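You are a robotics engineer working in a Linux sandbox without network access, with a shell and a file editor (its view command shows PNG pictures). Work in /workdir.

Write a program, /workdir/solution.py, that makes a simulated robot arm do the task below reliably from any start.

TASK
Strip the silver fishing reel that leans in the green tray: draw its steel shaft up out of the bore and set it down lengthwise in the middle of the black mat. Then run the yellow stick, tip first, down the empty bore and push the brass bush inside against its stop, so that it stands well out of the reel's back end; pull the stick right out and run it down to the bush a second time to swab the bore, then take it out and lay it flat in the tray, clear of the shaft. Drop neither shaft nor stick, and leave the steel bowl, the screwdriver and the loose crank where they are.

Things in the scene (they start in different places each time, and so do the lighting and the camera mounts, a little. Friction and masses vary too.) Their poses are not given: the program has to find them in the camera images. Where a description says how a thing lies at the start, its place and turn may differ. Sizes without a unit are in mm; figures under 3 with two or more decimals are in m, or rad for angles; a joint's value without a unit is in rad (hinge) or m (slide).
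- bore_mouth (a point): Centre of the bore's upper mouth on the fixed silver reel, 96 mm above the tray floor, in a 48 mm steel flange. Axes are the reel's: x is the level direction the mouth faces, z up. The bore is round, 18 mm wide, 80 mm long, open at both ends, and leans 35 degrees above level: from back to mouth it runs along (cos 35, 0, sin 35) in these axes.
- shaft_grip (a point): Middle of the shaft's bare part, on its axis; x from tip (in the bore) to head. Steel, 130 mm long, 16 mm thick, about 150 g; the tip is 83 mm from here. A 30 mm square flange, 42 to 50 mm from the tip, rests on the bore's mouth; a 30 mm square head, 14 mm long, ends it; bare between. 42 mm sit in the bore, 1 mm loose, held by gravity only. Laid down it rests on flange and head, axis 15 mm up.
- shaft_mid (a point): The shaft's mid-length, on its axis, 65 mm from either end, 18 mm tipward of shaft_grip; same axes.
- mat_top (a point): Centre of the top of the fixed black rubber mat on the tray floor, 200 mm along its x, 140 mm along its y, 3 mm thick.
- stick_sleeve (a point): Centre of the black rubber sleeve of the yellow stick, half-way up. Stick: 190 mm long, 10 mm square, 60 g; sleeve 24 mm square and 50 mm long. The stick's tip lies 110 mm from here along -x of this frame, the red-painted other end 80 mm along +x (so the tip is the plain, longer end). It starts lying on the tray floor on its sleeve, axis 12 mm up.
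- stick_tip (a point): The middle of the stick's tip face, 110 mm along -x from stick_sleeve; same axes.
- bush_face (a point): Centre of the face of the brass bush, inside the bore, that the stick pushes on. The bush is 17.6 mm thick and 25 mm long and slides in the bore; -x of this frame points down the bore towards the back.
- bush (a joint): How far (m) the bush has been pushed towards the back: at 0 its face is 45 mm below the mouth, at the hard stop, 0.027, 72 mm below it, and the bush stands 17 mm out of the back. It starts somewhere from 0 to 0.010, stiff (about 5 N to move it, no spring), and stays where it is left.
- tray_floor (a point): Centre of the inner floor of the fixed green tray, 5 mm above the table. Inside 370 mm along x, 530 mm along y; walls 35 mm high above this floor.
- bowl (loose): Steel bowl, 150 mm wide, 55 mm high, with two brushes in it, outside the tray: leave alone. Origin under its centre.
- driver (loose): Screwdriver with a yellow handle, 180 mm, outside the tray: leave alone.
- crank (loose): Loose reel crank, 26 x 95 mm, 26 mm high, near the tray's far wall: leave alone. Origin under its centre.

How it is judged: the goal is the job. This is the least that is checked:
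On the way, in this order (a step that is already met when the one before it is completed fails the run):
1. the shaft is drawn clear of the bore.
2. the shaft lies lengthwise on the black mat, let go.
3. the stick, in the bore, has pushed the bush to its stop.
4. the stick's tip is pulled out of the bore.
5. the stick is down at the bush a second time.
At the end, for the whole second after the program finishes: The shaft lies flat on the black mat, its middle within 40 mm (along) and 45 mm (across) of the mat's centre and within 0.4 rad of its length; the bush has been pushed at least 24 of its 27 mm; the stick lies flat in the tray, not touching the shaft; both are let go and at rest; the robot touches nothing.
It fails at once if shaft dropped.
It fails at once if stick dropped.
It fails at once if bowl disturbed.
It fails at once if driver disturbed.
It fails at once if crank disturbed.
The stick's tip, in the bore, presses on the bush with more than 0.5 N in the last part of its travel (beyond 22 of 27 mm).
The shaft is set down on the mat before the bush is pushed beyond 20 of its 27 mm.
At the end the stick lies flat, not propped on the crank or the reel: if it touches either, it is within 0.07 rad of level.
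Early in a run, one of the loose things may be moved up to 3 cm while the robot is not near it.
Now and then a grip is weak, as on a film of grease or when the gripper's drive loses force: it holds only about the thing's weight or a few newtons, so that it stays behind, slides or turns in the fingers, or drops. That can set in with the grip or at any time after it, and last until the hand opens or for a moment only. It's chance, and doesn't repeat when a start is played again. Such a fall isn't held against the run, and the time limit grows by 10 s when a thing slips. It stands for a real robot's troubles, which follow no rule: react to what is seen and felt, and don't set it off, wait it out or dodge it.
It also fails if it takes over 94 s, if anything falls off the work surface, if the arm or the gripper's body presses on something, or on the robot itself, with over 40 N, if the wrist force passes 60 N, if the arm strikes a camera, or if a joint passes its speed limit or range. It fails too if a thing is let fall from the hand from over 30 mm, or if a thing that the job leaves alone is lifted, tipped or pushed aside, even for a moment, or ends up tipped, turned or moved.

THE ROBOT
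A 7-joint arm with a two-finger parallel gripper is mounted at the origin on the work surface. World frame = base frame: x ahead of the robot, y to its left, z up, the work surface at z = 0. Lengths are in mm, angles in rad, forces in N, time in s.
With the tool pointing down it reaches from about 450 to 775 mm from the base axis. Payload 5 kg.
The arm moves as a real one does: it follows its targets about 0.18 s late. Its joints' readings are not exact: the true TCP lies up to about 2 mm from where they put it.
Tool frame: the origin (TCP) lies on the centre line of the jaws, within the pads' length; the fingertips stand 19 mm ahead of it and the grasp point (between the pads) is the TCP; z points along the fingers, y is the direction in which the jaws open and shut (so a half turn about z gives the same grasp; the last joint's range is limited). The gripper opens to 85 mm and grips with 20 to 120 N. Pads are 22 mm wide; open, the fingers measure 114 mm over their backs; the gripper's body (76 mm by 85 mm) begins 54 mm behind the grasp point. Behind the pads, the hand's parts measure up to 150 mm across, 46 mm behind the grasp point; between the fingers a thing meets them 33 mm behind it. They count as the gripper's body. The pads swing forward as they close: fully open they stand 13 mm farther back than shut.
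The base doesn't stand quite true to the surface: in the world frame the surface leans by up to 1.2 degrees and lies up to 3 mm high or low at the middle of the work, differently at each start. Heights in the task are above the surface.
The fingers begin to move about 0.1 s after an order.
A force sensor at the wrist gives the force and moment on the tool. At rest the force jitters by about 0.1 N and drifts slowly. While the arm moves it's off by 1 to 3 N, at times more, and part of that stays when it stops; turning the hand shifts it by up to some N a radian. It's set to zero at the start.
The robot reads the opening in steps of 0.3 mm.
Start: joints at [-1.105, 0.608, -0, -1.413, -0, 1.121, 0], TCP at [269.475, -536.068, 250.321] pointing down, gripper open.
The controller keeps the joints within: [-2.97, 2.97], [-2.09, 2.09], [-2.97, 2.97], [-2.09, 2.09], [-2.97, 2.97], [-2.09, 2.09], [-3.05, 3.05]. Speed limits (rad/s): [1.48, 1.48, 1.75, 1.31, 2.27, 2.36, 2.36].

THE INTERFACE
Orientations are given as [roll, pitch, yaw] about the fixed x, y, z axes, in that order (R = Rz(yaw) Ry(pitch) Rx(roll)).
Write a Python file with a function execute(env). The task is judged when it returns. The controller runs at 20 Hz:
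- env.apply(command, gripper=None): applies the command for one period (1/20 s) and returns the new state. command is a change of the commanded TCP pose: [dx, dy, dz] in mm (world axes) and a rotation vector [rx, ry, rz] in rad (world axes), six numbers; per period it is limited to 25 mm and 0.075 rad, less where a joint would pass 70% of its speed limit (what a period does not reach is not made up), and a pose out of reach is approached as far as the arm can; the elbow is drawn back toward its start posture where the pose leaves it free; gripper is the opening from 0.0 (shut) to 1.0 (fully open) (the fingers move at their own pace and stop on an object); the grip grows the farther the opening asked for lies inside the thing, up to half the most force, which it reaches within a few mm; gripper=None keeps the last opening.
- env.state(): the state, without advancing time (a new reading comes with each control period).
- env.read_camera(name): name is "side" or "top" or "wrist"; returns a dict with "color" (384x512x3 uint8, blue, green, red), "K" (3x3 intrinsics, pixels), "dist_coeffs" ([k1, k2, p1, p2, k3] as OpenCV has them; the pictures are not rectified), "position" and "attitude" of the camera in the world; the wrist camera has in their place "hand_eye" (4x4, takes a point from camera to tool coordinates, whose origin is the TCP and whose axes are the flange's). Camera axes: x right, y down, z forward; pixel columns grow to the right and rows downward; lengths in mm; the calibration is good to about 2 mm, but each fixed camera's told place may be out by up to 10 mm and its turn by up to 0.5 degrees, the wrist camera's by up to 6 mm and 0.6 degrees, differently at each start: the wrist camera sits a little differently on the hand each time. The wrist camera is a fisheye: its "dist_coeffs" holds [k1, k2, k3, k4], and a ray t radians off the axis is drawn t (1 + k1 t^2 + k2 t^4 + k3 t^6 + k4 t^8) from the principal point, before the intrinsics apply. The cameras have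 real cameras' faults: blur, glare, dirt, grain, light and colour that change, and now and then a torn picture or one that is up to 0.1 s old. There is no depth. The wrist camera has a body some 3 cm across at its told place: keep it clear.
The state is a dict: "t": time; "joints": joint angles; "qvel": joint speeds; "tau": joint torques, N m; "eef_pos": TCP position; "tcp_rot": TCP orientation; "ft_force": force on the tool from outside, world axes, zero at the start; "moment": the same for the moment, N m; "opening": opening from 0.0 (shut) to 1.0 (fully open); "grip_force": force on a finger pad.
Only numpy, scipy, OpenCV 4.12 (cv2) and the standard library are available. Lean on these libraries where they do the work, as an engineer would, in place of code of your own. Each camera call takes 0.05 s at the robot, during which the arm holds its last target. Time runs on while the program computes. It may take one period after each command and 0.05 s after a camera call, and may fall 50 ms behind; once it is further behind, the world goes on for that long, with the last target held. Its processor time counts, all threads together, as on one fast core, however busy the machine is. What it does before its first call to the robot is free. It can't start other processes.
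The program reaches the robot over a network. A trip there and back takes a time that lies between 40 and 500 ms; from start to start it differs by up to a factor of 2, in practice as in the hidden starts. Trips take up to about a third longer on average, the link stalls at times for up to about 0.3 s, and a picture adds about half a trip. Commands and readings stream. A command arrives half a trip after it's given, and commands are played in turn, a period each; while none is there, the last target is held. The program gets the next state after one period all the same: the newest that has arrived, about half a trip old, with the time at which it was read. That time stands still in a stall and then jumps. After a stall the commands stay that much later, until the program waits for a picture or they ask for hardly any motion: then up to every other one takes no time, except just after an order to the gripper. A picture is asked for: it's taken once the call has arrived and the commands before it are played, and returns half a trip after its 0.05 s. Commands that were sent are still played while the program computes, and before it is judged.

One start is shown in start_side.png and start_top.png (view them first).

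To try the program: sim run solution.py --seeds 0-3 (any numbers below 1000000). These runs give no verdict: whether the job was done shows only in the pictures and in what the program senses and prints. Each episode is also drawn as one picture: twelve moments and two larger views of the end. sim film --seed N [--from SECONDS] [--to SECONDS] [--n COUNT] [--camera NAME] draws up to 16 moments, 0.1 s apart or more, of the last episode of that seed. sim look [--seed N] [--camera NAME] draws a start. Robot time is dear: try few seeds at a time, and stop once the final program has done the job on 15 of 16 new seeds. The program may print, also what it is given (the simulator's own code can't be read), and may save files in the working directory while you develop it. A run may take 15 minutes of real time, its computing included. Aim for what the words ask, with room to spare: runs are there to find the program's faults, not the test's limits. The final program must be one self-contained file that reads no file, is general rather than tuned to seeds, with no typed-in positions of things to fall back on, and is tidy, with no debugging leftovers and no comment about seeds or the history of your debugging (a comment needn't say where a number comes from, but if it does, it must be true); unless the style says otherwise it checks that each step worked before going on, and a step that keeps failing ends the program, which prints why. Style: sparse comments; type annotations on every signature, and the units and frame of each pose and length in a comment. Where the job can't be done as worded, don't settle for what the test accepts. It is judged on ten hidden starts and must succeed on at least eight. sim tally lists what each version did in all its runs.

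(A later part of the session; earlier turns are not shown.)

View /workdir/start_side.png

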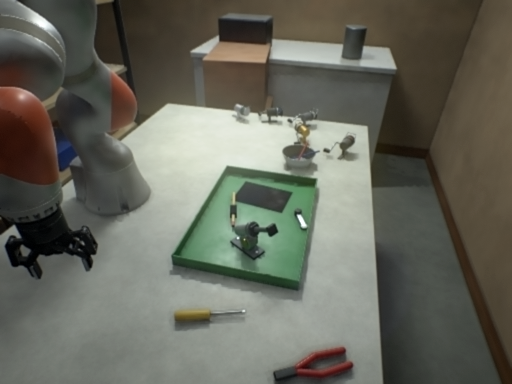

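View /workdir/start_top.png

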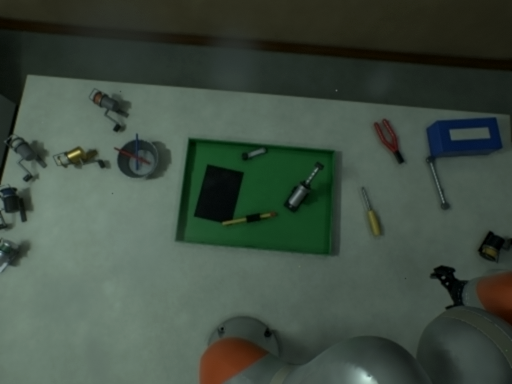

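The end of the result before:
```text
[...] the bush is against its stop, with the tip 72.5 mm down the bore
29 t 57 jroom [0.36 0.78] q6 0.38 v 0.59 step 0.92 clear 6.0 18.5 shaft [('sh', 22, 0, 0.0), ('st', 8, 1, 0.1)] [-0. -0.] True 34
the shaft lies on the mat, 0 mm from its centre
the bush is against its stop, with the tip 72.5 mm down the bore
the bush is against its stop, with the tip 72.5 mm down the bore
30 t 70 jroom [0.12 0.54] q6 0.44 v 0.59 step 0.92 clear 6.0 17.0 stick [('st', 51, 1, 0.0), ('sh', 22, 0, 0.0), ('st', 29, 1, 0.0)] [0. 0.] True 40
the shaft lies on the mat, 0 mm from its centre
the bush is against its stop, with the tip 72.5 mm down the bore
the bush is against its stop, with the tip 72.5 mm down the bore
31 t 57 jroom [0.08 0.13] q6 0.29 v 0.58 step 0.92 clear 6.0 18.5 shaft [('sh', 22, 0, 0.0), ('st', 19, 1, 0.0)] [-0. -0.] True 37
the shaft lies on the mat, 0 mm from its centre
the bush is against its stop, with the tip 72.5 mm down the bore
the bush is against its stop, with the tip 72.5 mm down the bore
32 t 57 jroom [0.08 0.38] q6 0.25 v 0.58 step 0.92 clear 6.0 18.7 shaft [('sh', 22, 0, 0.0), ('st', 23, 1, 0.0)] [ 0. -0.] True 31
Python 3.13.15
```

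```bash
cd /workdir; md5sum solution.py; sim run solution.py --seeds 100-103 | cut -c1-190
```

```text
d750e61a2f2da7014da7ac8f4dedb8b1  solution.py
seed 100: ran (75.28 s, 3.44 s of it while the program computed)
  peaks (forces smoothed over 0.04 s; joint_speed as a share of its limit): {'wrist_N': 19.85, 'joint_speed': 0.58}
  printed:
    the shaft lies on the mat, 3 mm from its centre
    41.2 s, pushing the bush: the stick was held badly and has been laid down
    the bush is against its stop, with the tip 73.1 mm down the bore
    the bush is against its stop, with the tip 73.3 mm down the bore
    job done
seed 101: ran (60.42 s, 3.16 s of it while the program computed)
  peaks (forces smoothed over 0.04 s; joint_speed as a share of its limit): {'wrist_N': 20.77, 'joint_speed': 0.57}
  printed:
    bad grip on the shaft: 14.7 mm, 28 N
    the shaft lies on the mat, 4 mm from its centre
    the bush is against its stop, with the tip 71.9 mm down the bore
    the bush is against its stop, with the tip 72.2 mm down the bore
    job done
seed 102: ran (58.94 s, 2.75 s of it while the program computed)
  peaks (forces smoothed over 0.04 s; joint_speed as a share of its limit): {'wrist_N': 21.28, 'joint_speed': 0.6}
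  printed:
    the shaft lies on the mat, 4 mm from its centre
    the bush is against its stop, with the tip 73.1 mm down the bore
    the bush is against its stop, with the tip 73.5 mm down the bore
    job done
seed 103: ran (58.34 s, 3.04 s of it while the program computed)
  peaks (forces smoothed over 0.04 s; joint_speed as a share of its limit): {'wrist_N': 21.77, 'joint_speed': 0.58}
  printed:
    the shaft lies on the mat, 20 mm from its centre
    the bush is against its stop, with the tip 72.8 mm down the bore
    the bush is against its stop, with the tip 72.9 mm down the bore
    job done
seed 100 drawn, picture: /workdir/pics/film_27_100.png
seed 101 drawn, picture: /workdir/pics/film_27_101.png
seed 102 drawn, picture: /workdir/pics/film_27_102.png
seed 103 drawn, picture: /workdir/pics/film_27_103.png
4 run
```

View /workdir/pics/film_27_100.png

View /workdir/pics/film_27_101.png

View /workdir/pics/film_27_102.png

View /workdir/pics/film_27_103.png

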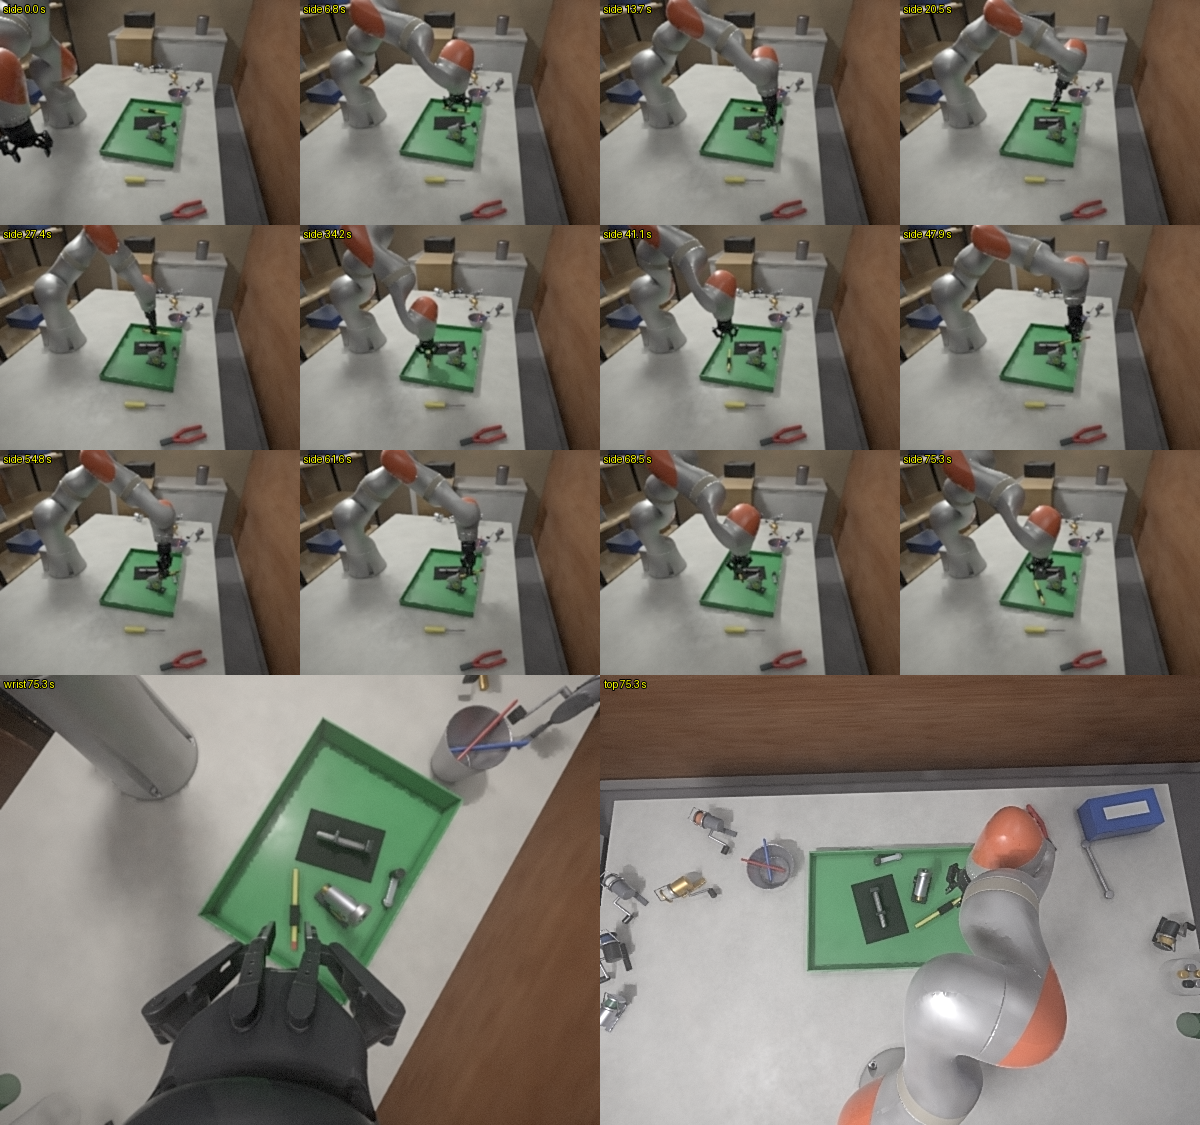

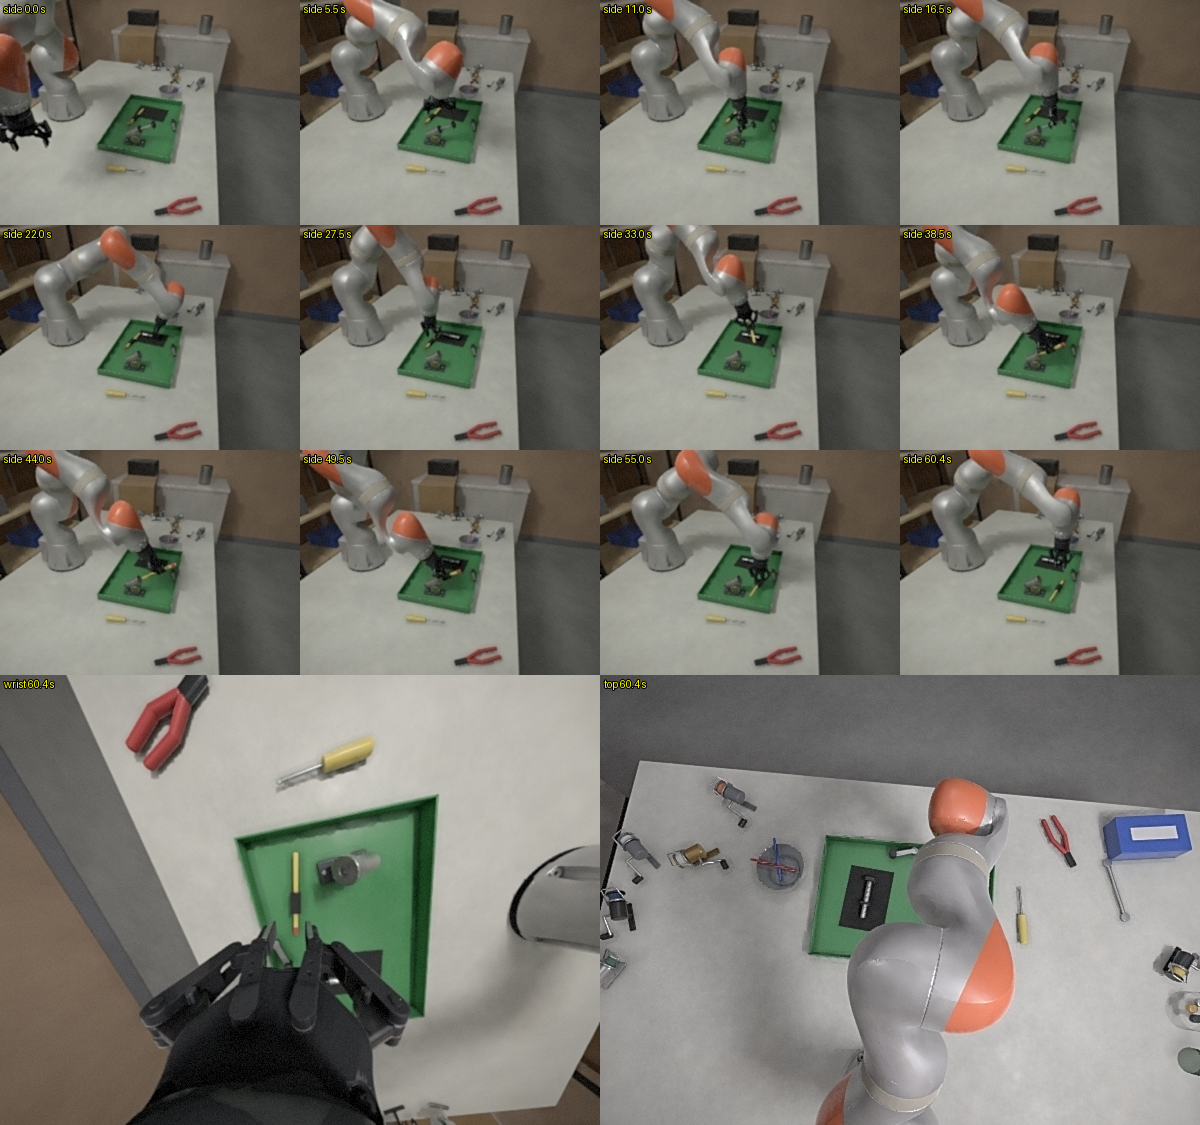

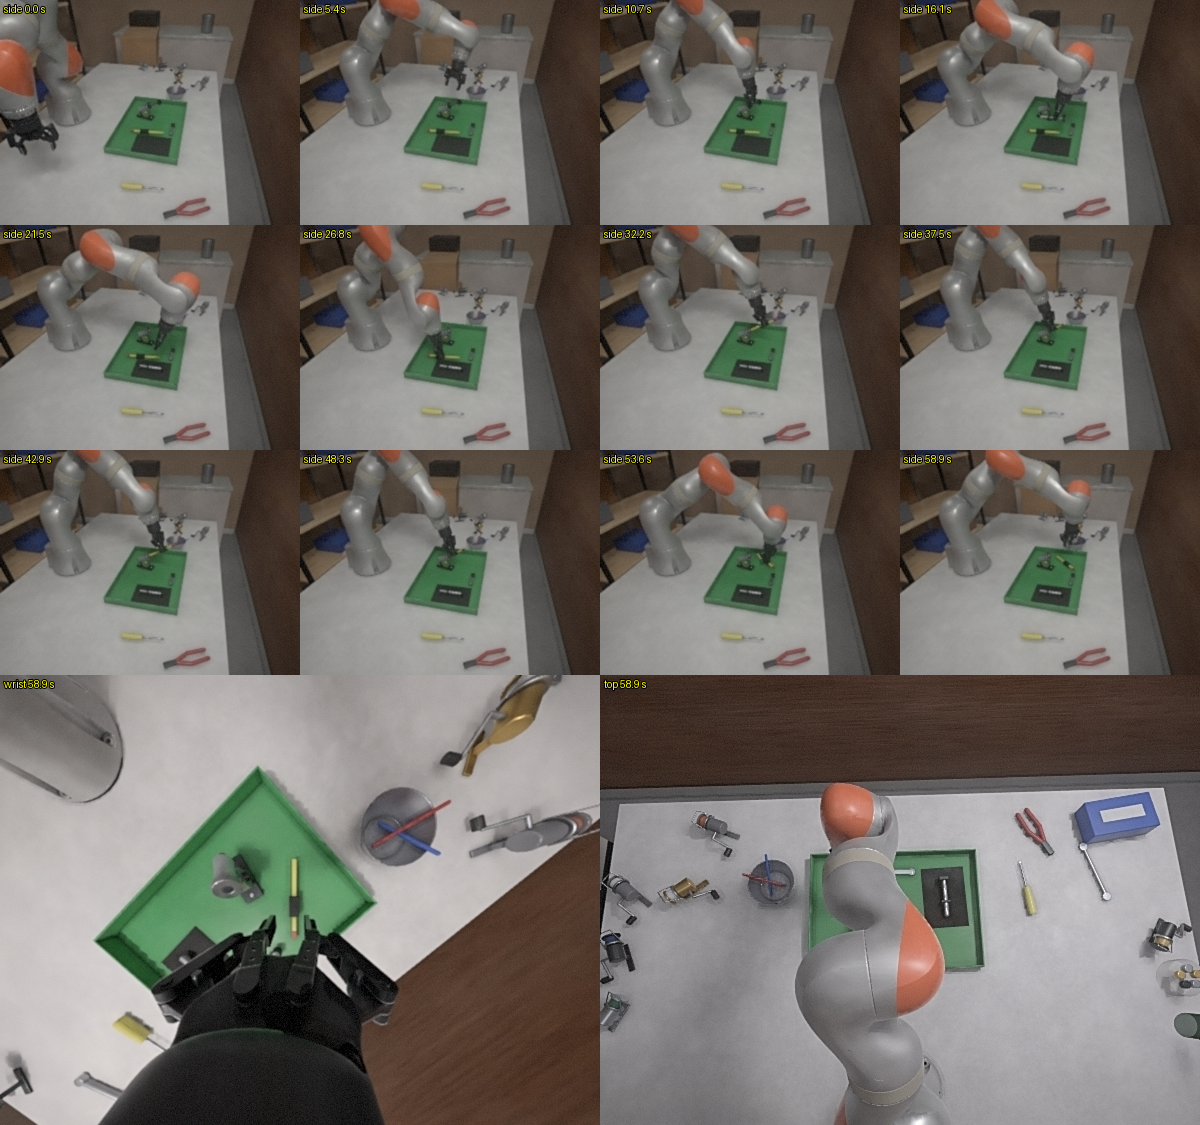

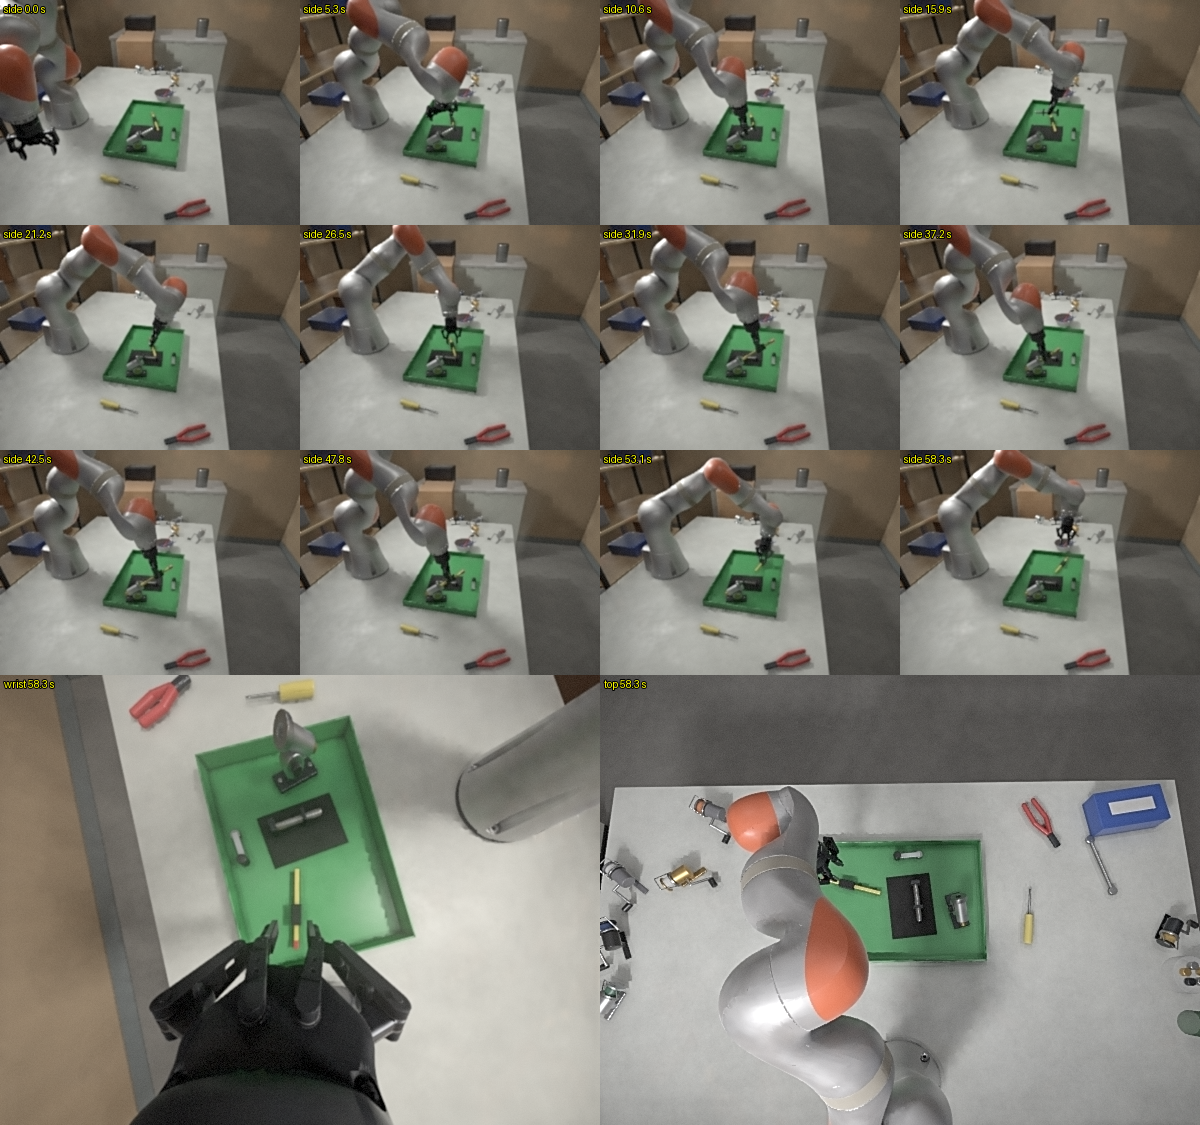

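```bash
cd /workdir; sim film --seed 101 --from 30 --to 60 --n 2 --camera side; sim run solution.py --seeds 104-107 | cut -c1-190
```

```text
picture: /workdir/pics/part_0_101.png
seed 104: ran (58.81 s, 2.74 s of it while the program computed)
  peaks (forces smoothed over 0.04 s; joint_speed as a share of its limit): {'wrist_N': 21.09, 'joint_speed': 0.58}
  printed:
    the shaft lies on the mat, 4 mm from its centre
    the bush is against its stop, with the tip 72.5 mm down the bore
    the bush is against its stop, with the tip 72.6 mm down the bore
    job done
seed 105: ran (58.31 s, 2.76 s of it while the program computed)
  peaks (forces smoothed over 0.04 s; joint_speed as a share of its limit): {'wrist_N': 20.69, 'joint_speed': 0.58}
  printed:
    the shaft lies on the mat, 4 mm from its centre
    the bush is against its stop, with the tip 72.6 mm down the bore
    the bush is against its stop, with the tip 73.0 mm down the bore
    job done
seed 106: ran (80.48 s, 3.54 s of it while the program computed)
  peaks (forces smoothed over 0.04 s; joint_speed as a share of its limit): {'wrist_N': 27.31, 'joint_speed': 0.56}
  printed:
    the shaft lies on the mat, 3 mm from its centre
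    bad grip on the stick: 23.3 mm, 24 N
    44.7 s, pushing the bush: the stick was held badly and has been laid down
    the bush is against its stop, with the tip 73.4 mm down the bore
    the bush is against its stop, with the tip 73.5 mm down the bore
    job done
seed 107: ran (57.03 s, 3.08 s of it while the program computed)
  peaks (forces smoothed over 0.04 s; joint_speed as a share of its limit): {'wrist_N': 21.68, 'joint_speed': 0.58}
  printed:
    the shaft lies on the mat, 5 mm from its centre
    the bush is against its stop, with the tip 73.0 mm down the bore
    the bush is against its stop, with the tip 73.0 mm down the bore
    job done
seed 104 drawn, picture: /workdir/pics/film_31_104.png
seed 105 drawn, picture: /workdir/pics/film_31_105.png
seed 106 drawn, picture: /workdir/pics/film_31_106.png
seed 107 drawn, picture: /workdir/pics/film_31_107.png
4 run
```

```bash
cd /workdir; cat > dev/four.py <<'E'
import cv2,sys,numpy as np
I=[cv2.imread(f) for f in sys.argv[1:]]
cv2.imwrite('m.png',np.vstack([np.hstack(I[:2]),np.hstack(I[2:])]))
E
python3 dev/four.py pics/film_31_10[4-7].png; python3 -c "
import cv2;i=cv2.imread('pics/part_0_101.png');print(i.shape);cv2.imwrite('z.png',cv2.resize(i,None,fx=2.4,fy=2.4,interpolation=cv2.INTER_CUBIC))"
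```

View /workdir/m.png

View /workdir/z.png

```text
(450, 1200, 3)
```

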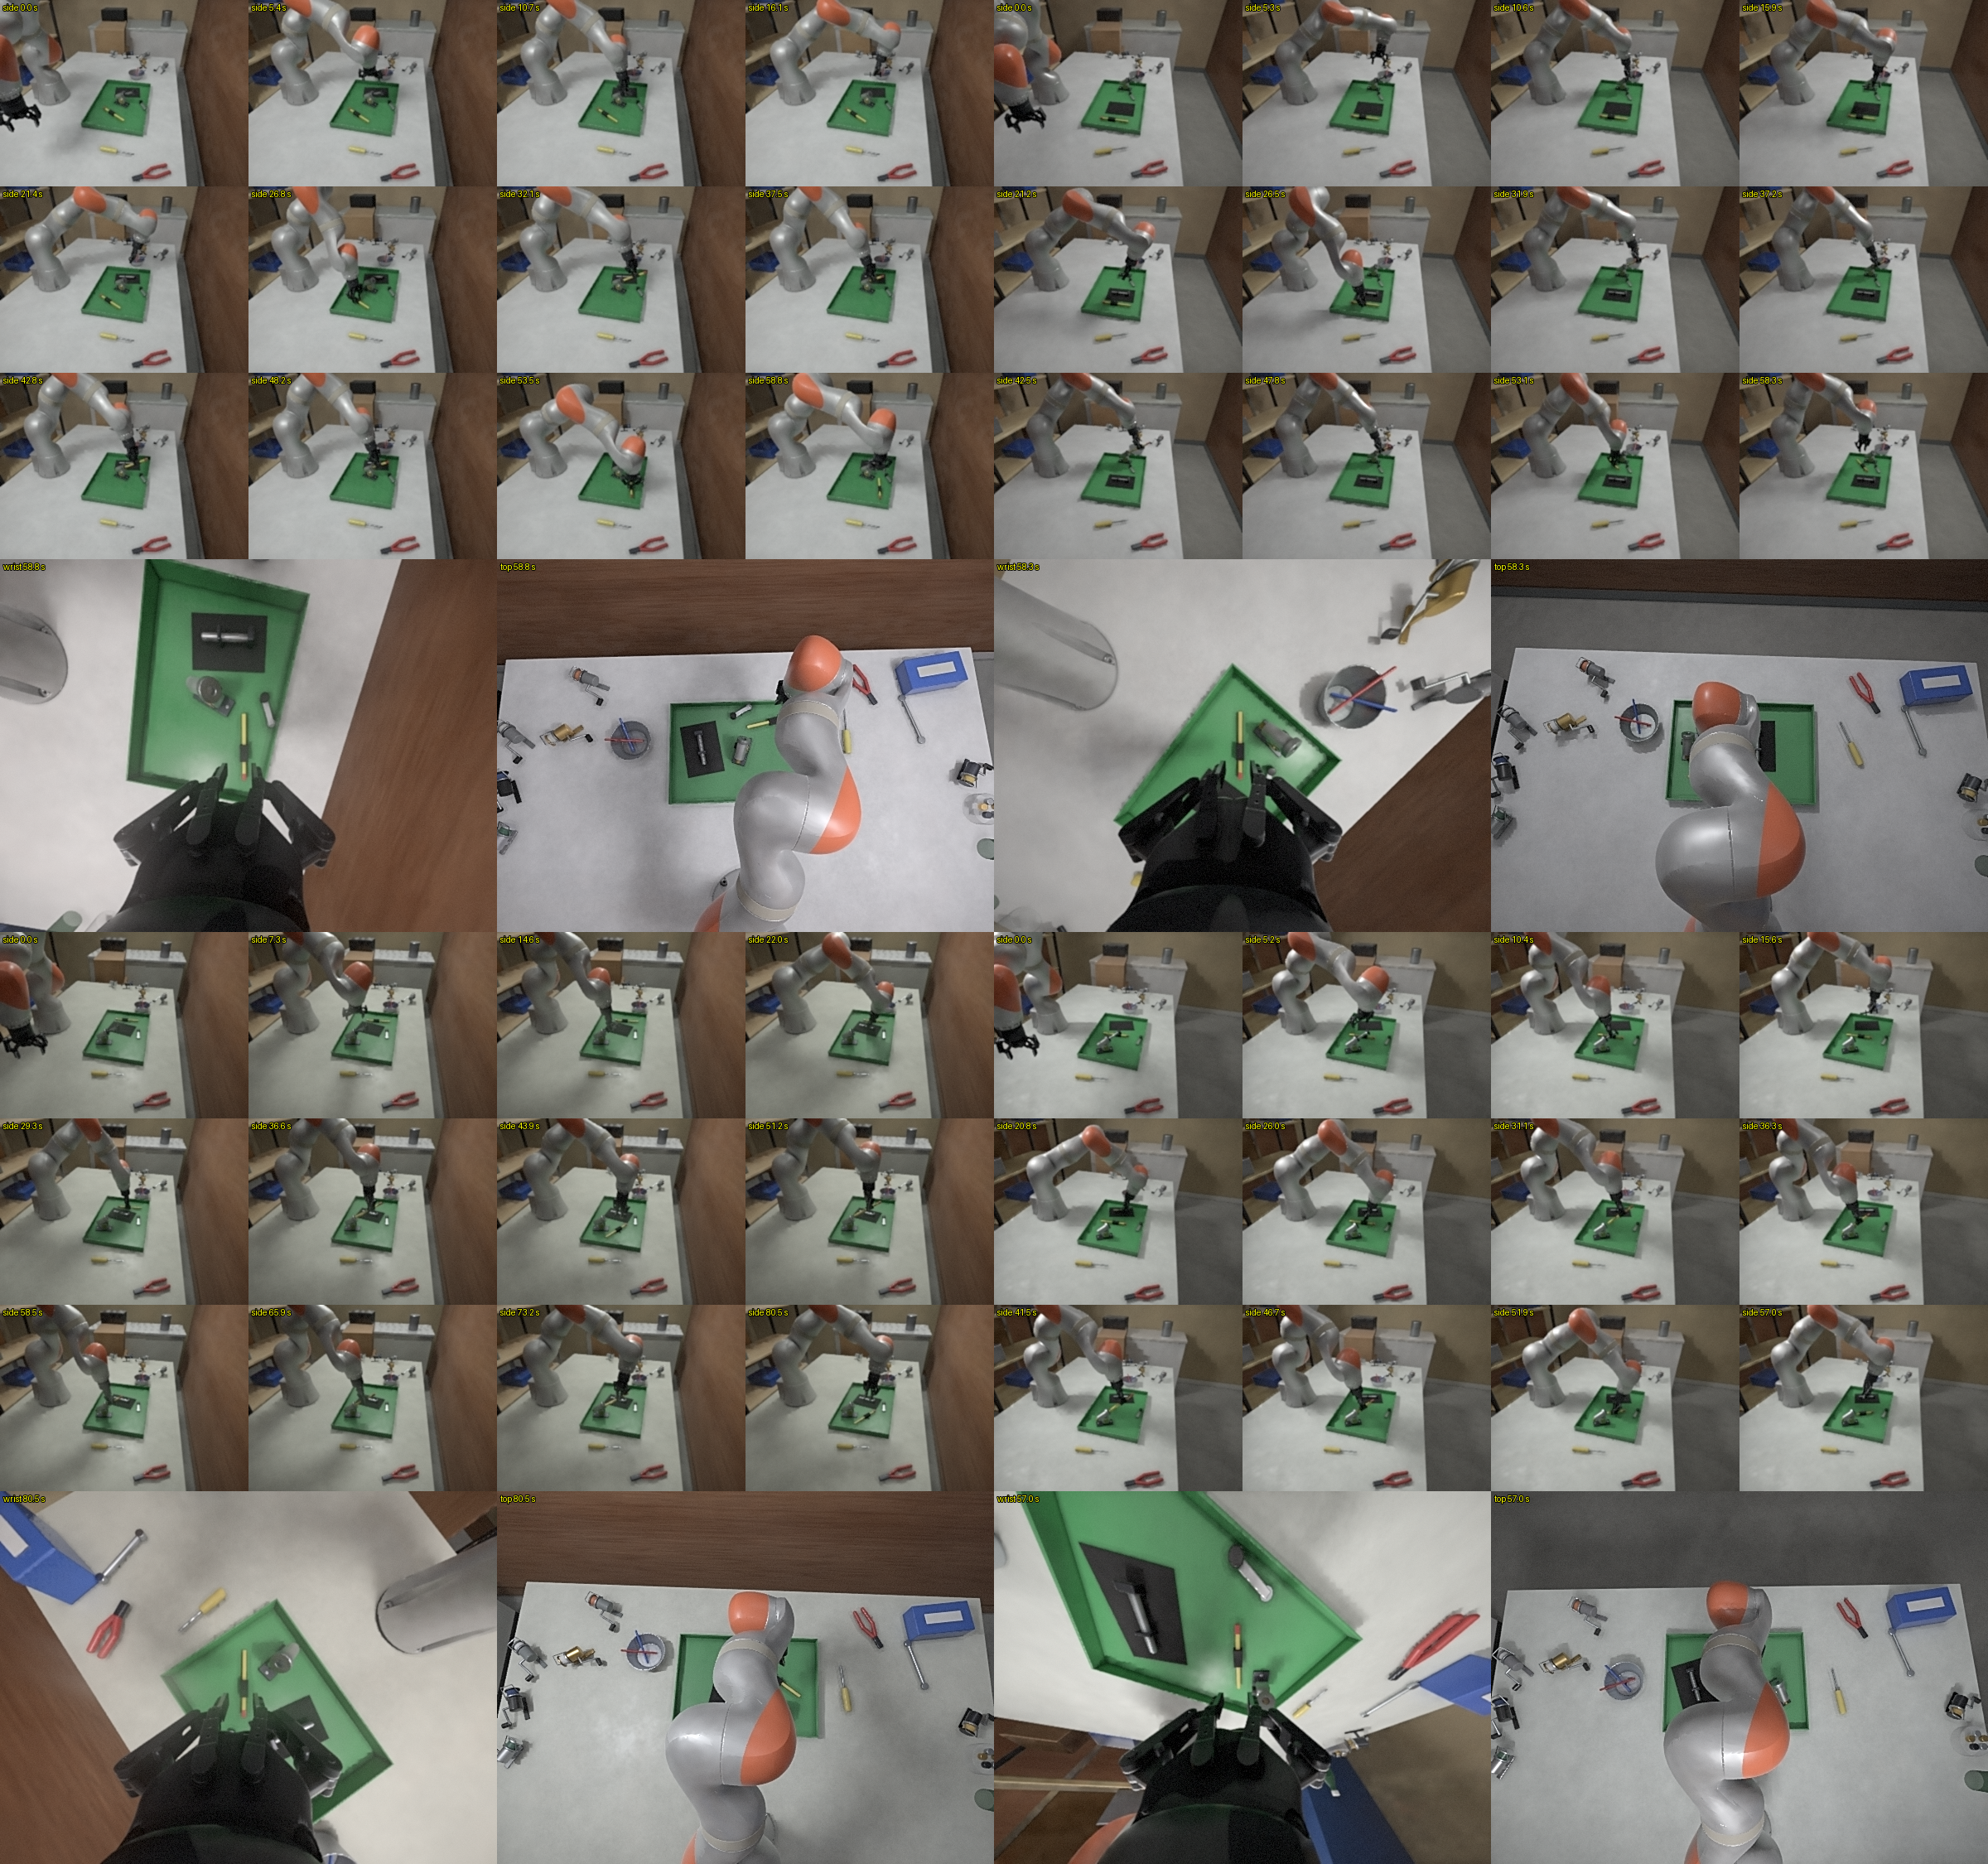

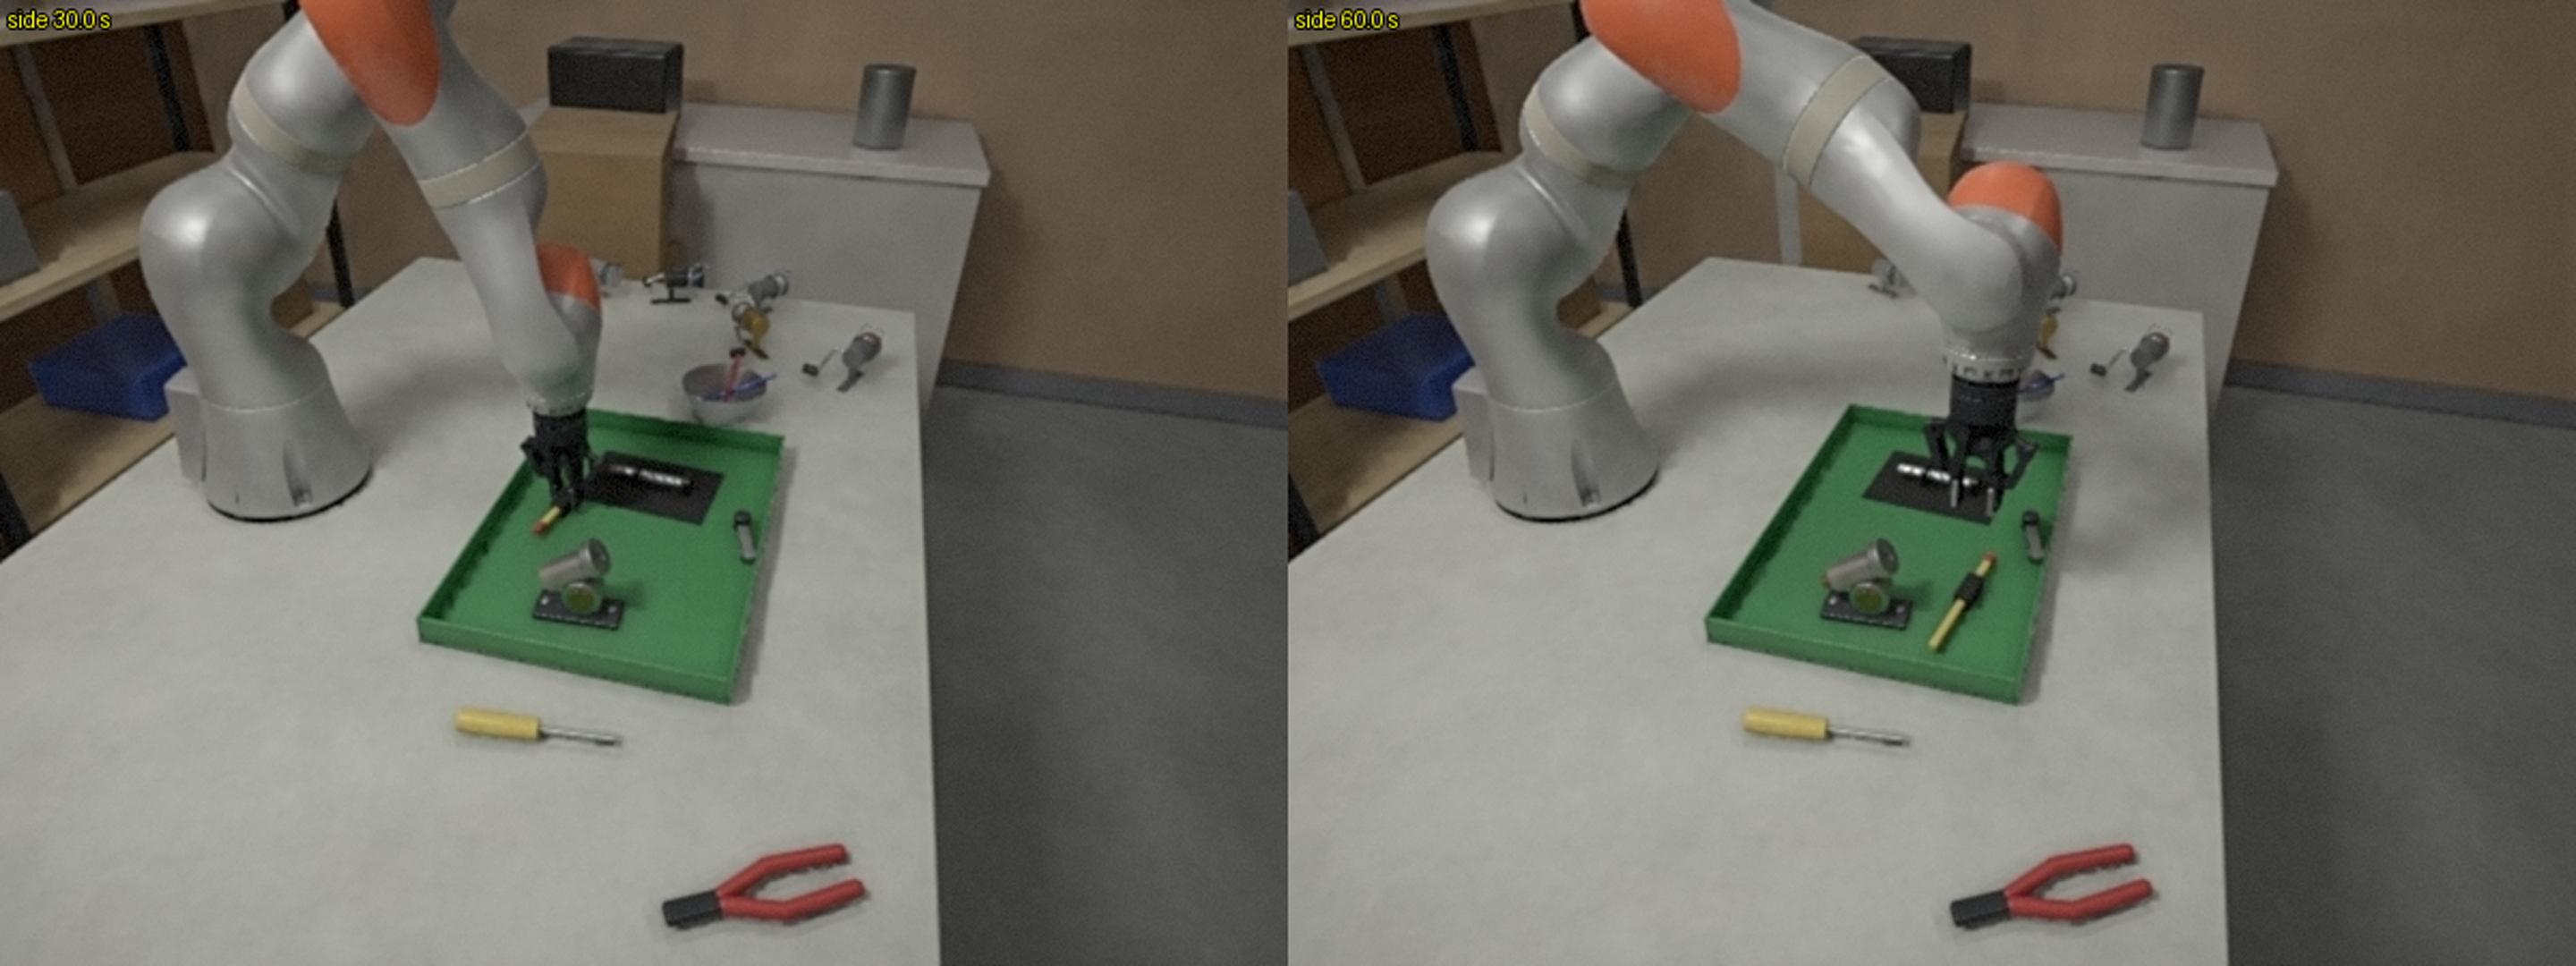

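```bash
cd /workdir; a=$(sim film --seed 100 --from 26 --to 39 --n 12 --camera wrist | cut -d' ' -f2); b=$(sim film --seed 106 --from 28 --to 43 --n 12 --camera wrist| cut -d' ' -f2); python3 -c "
import cv2,numpy as np;cv2.imwrite('m.png',np.vstack([cv2.imread('$a'),cv2.imread('$b')]))"
```

View /workdir/m.png

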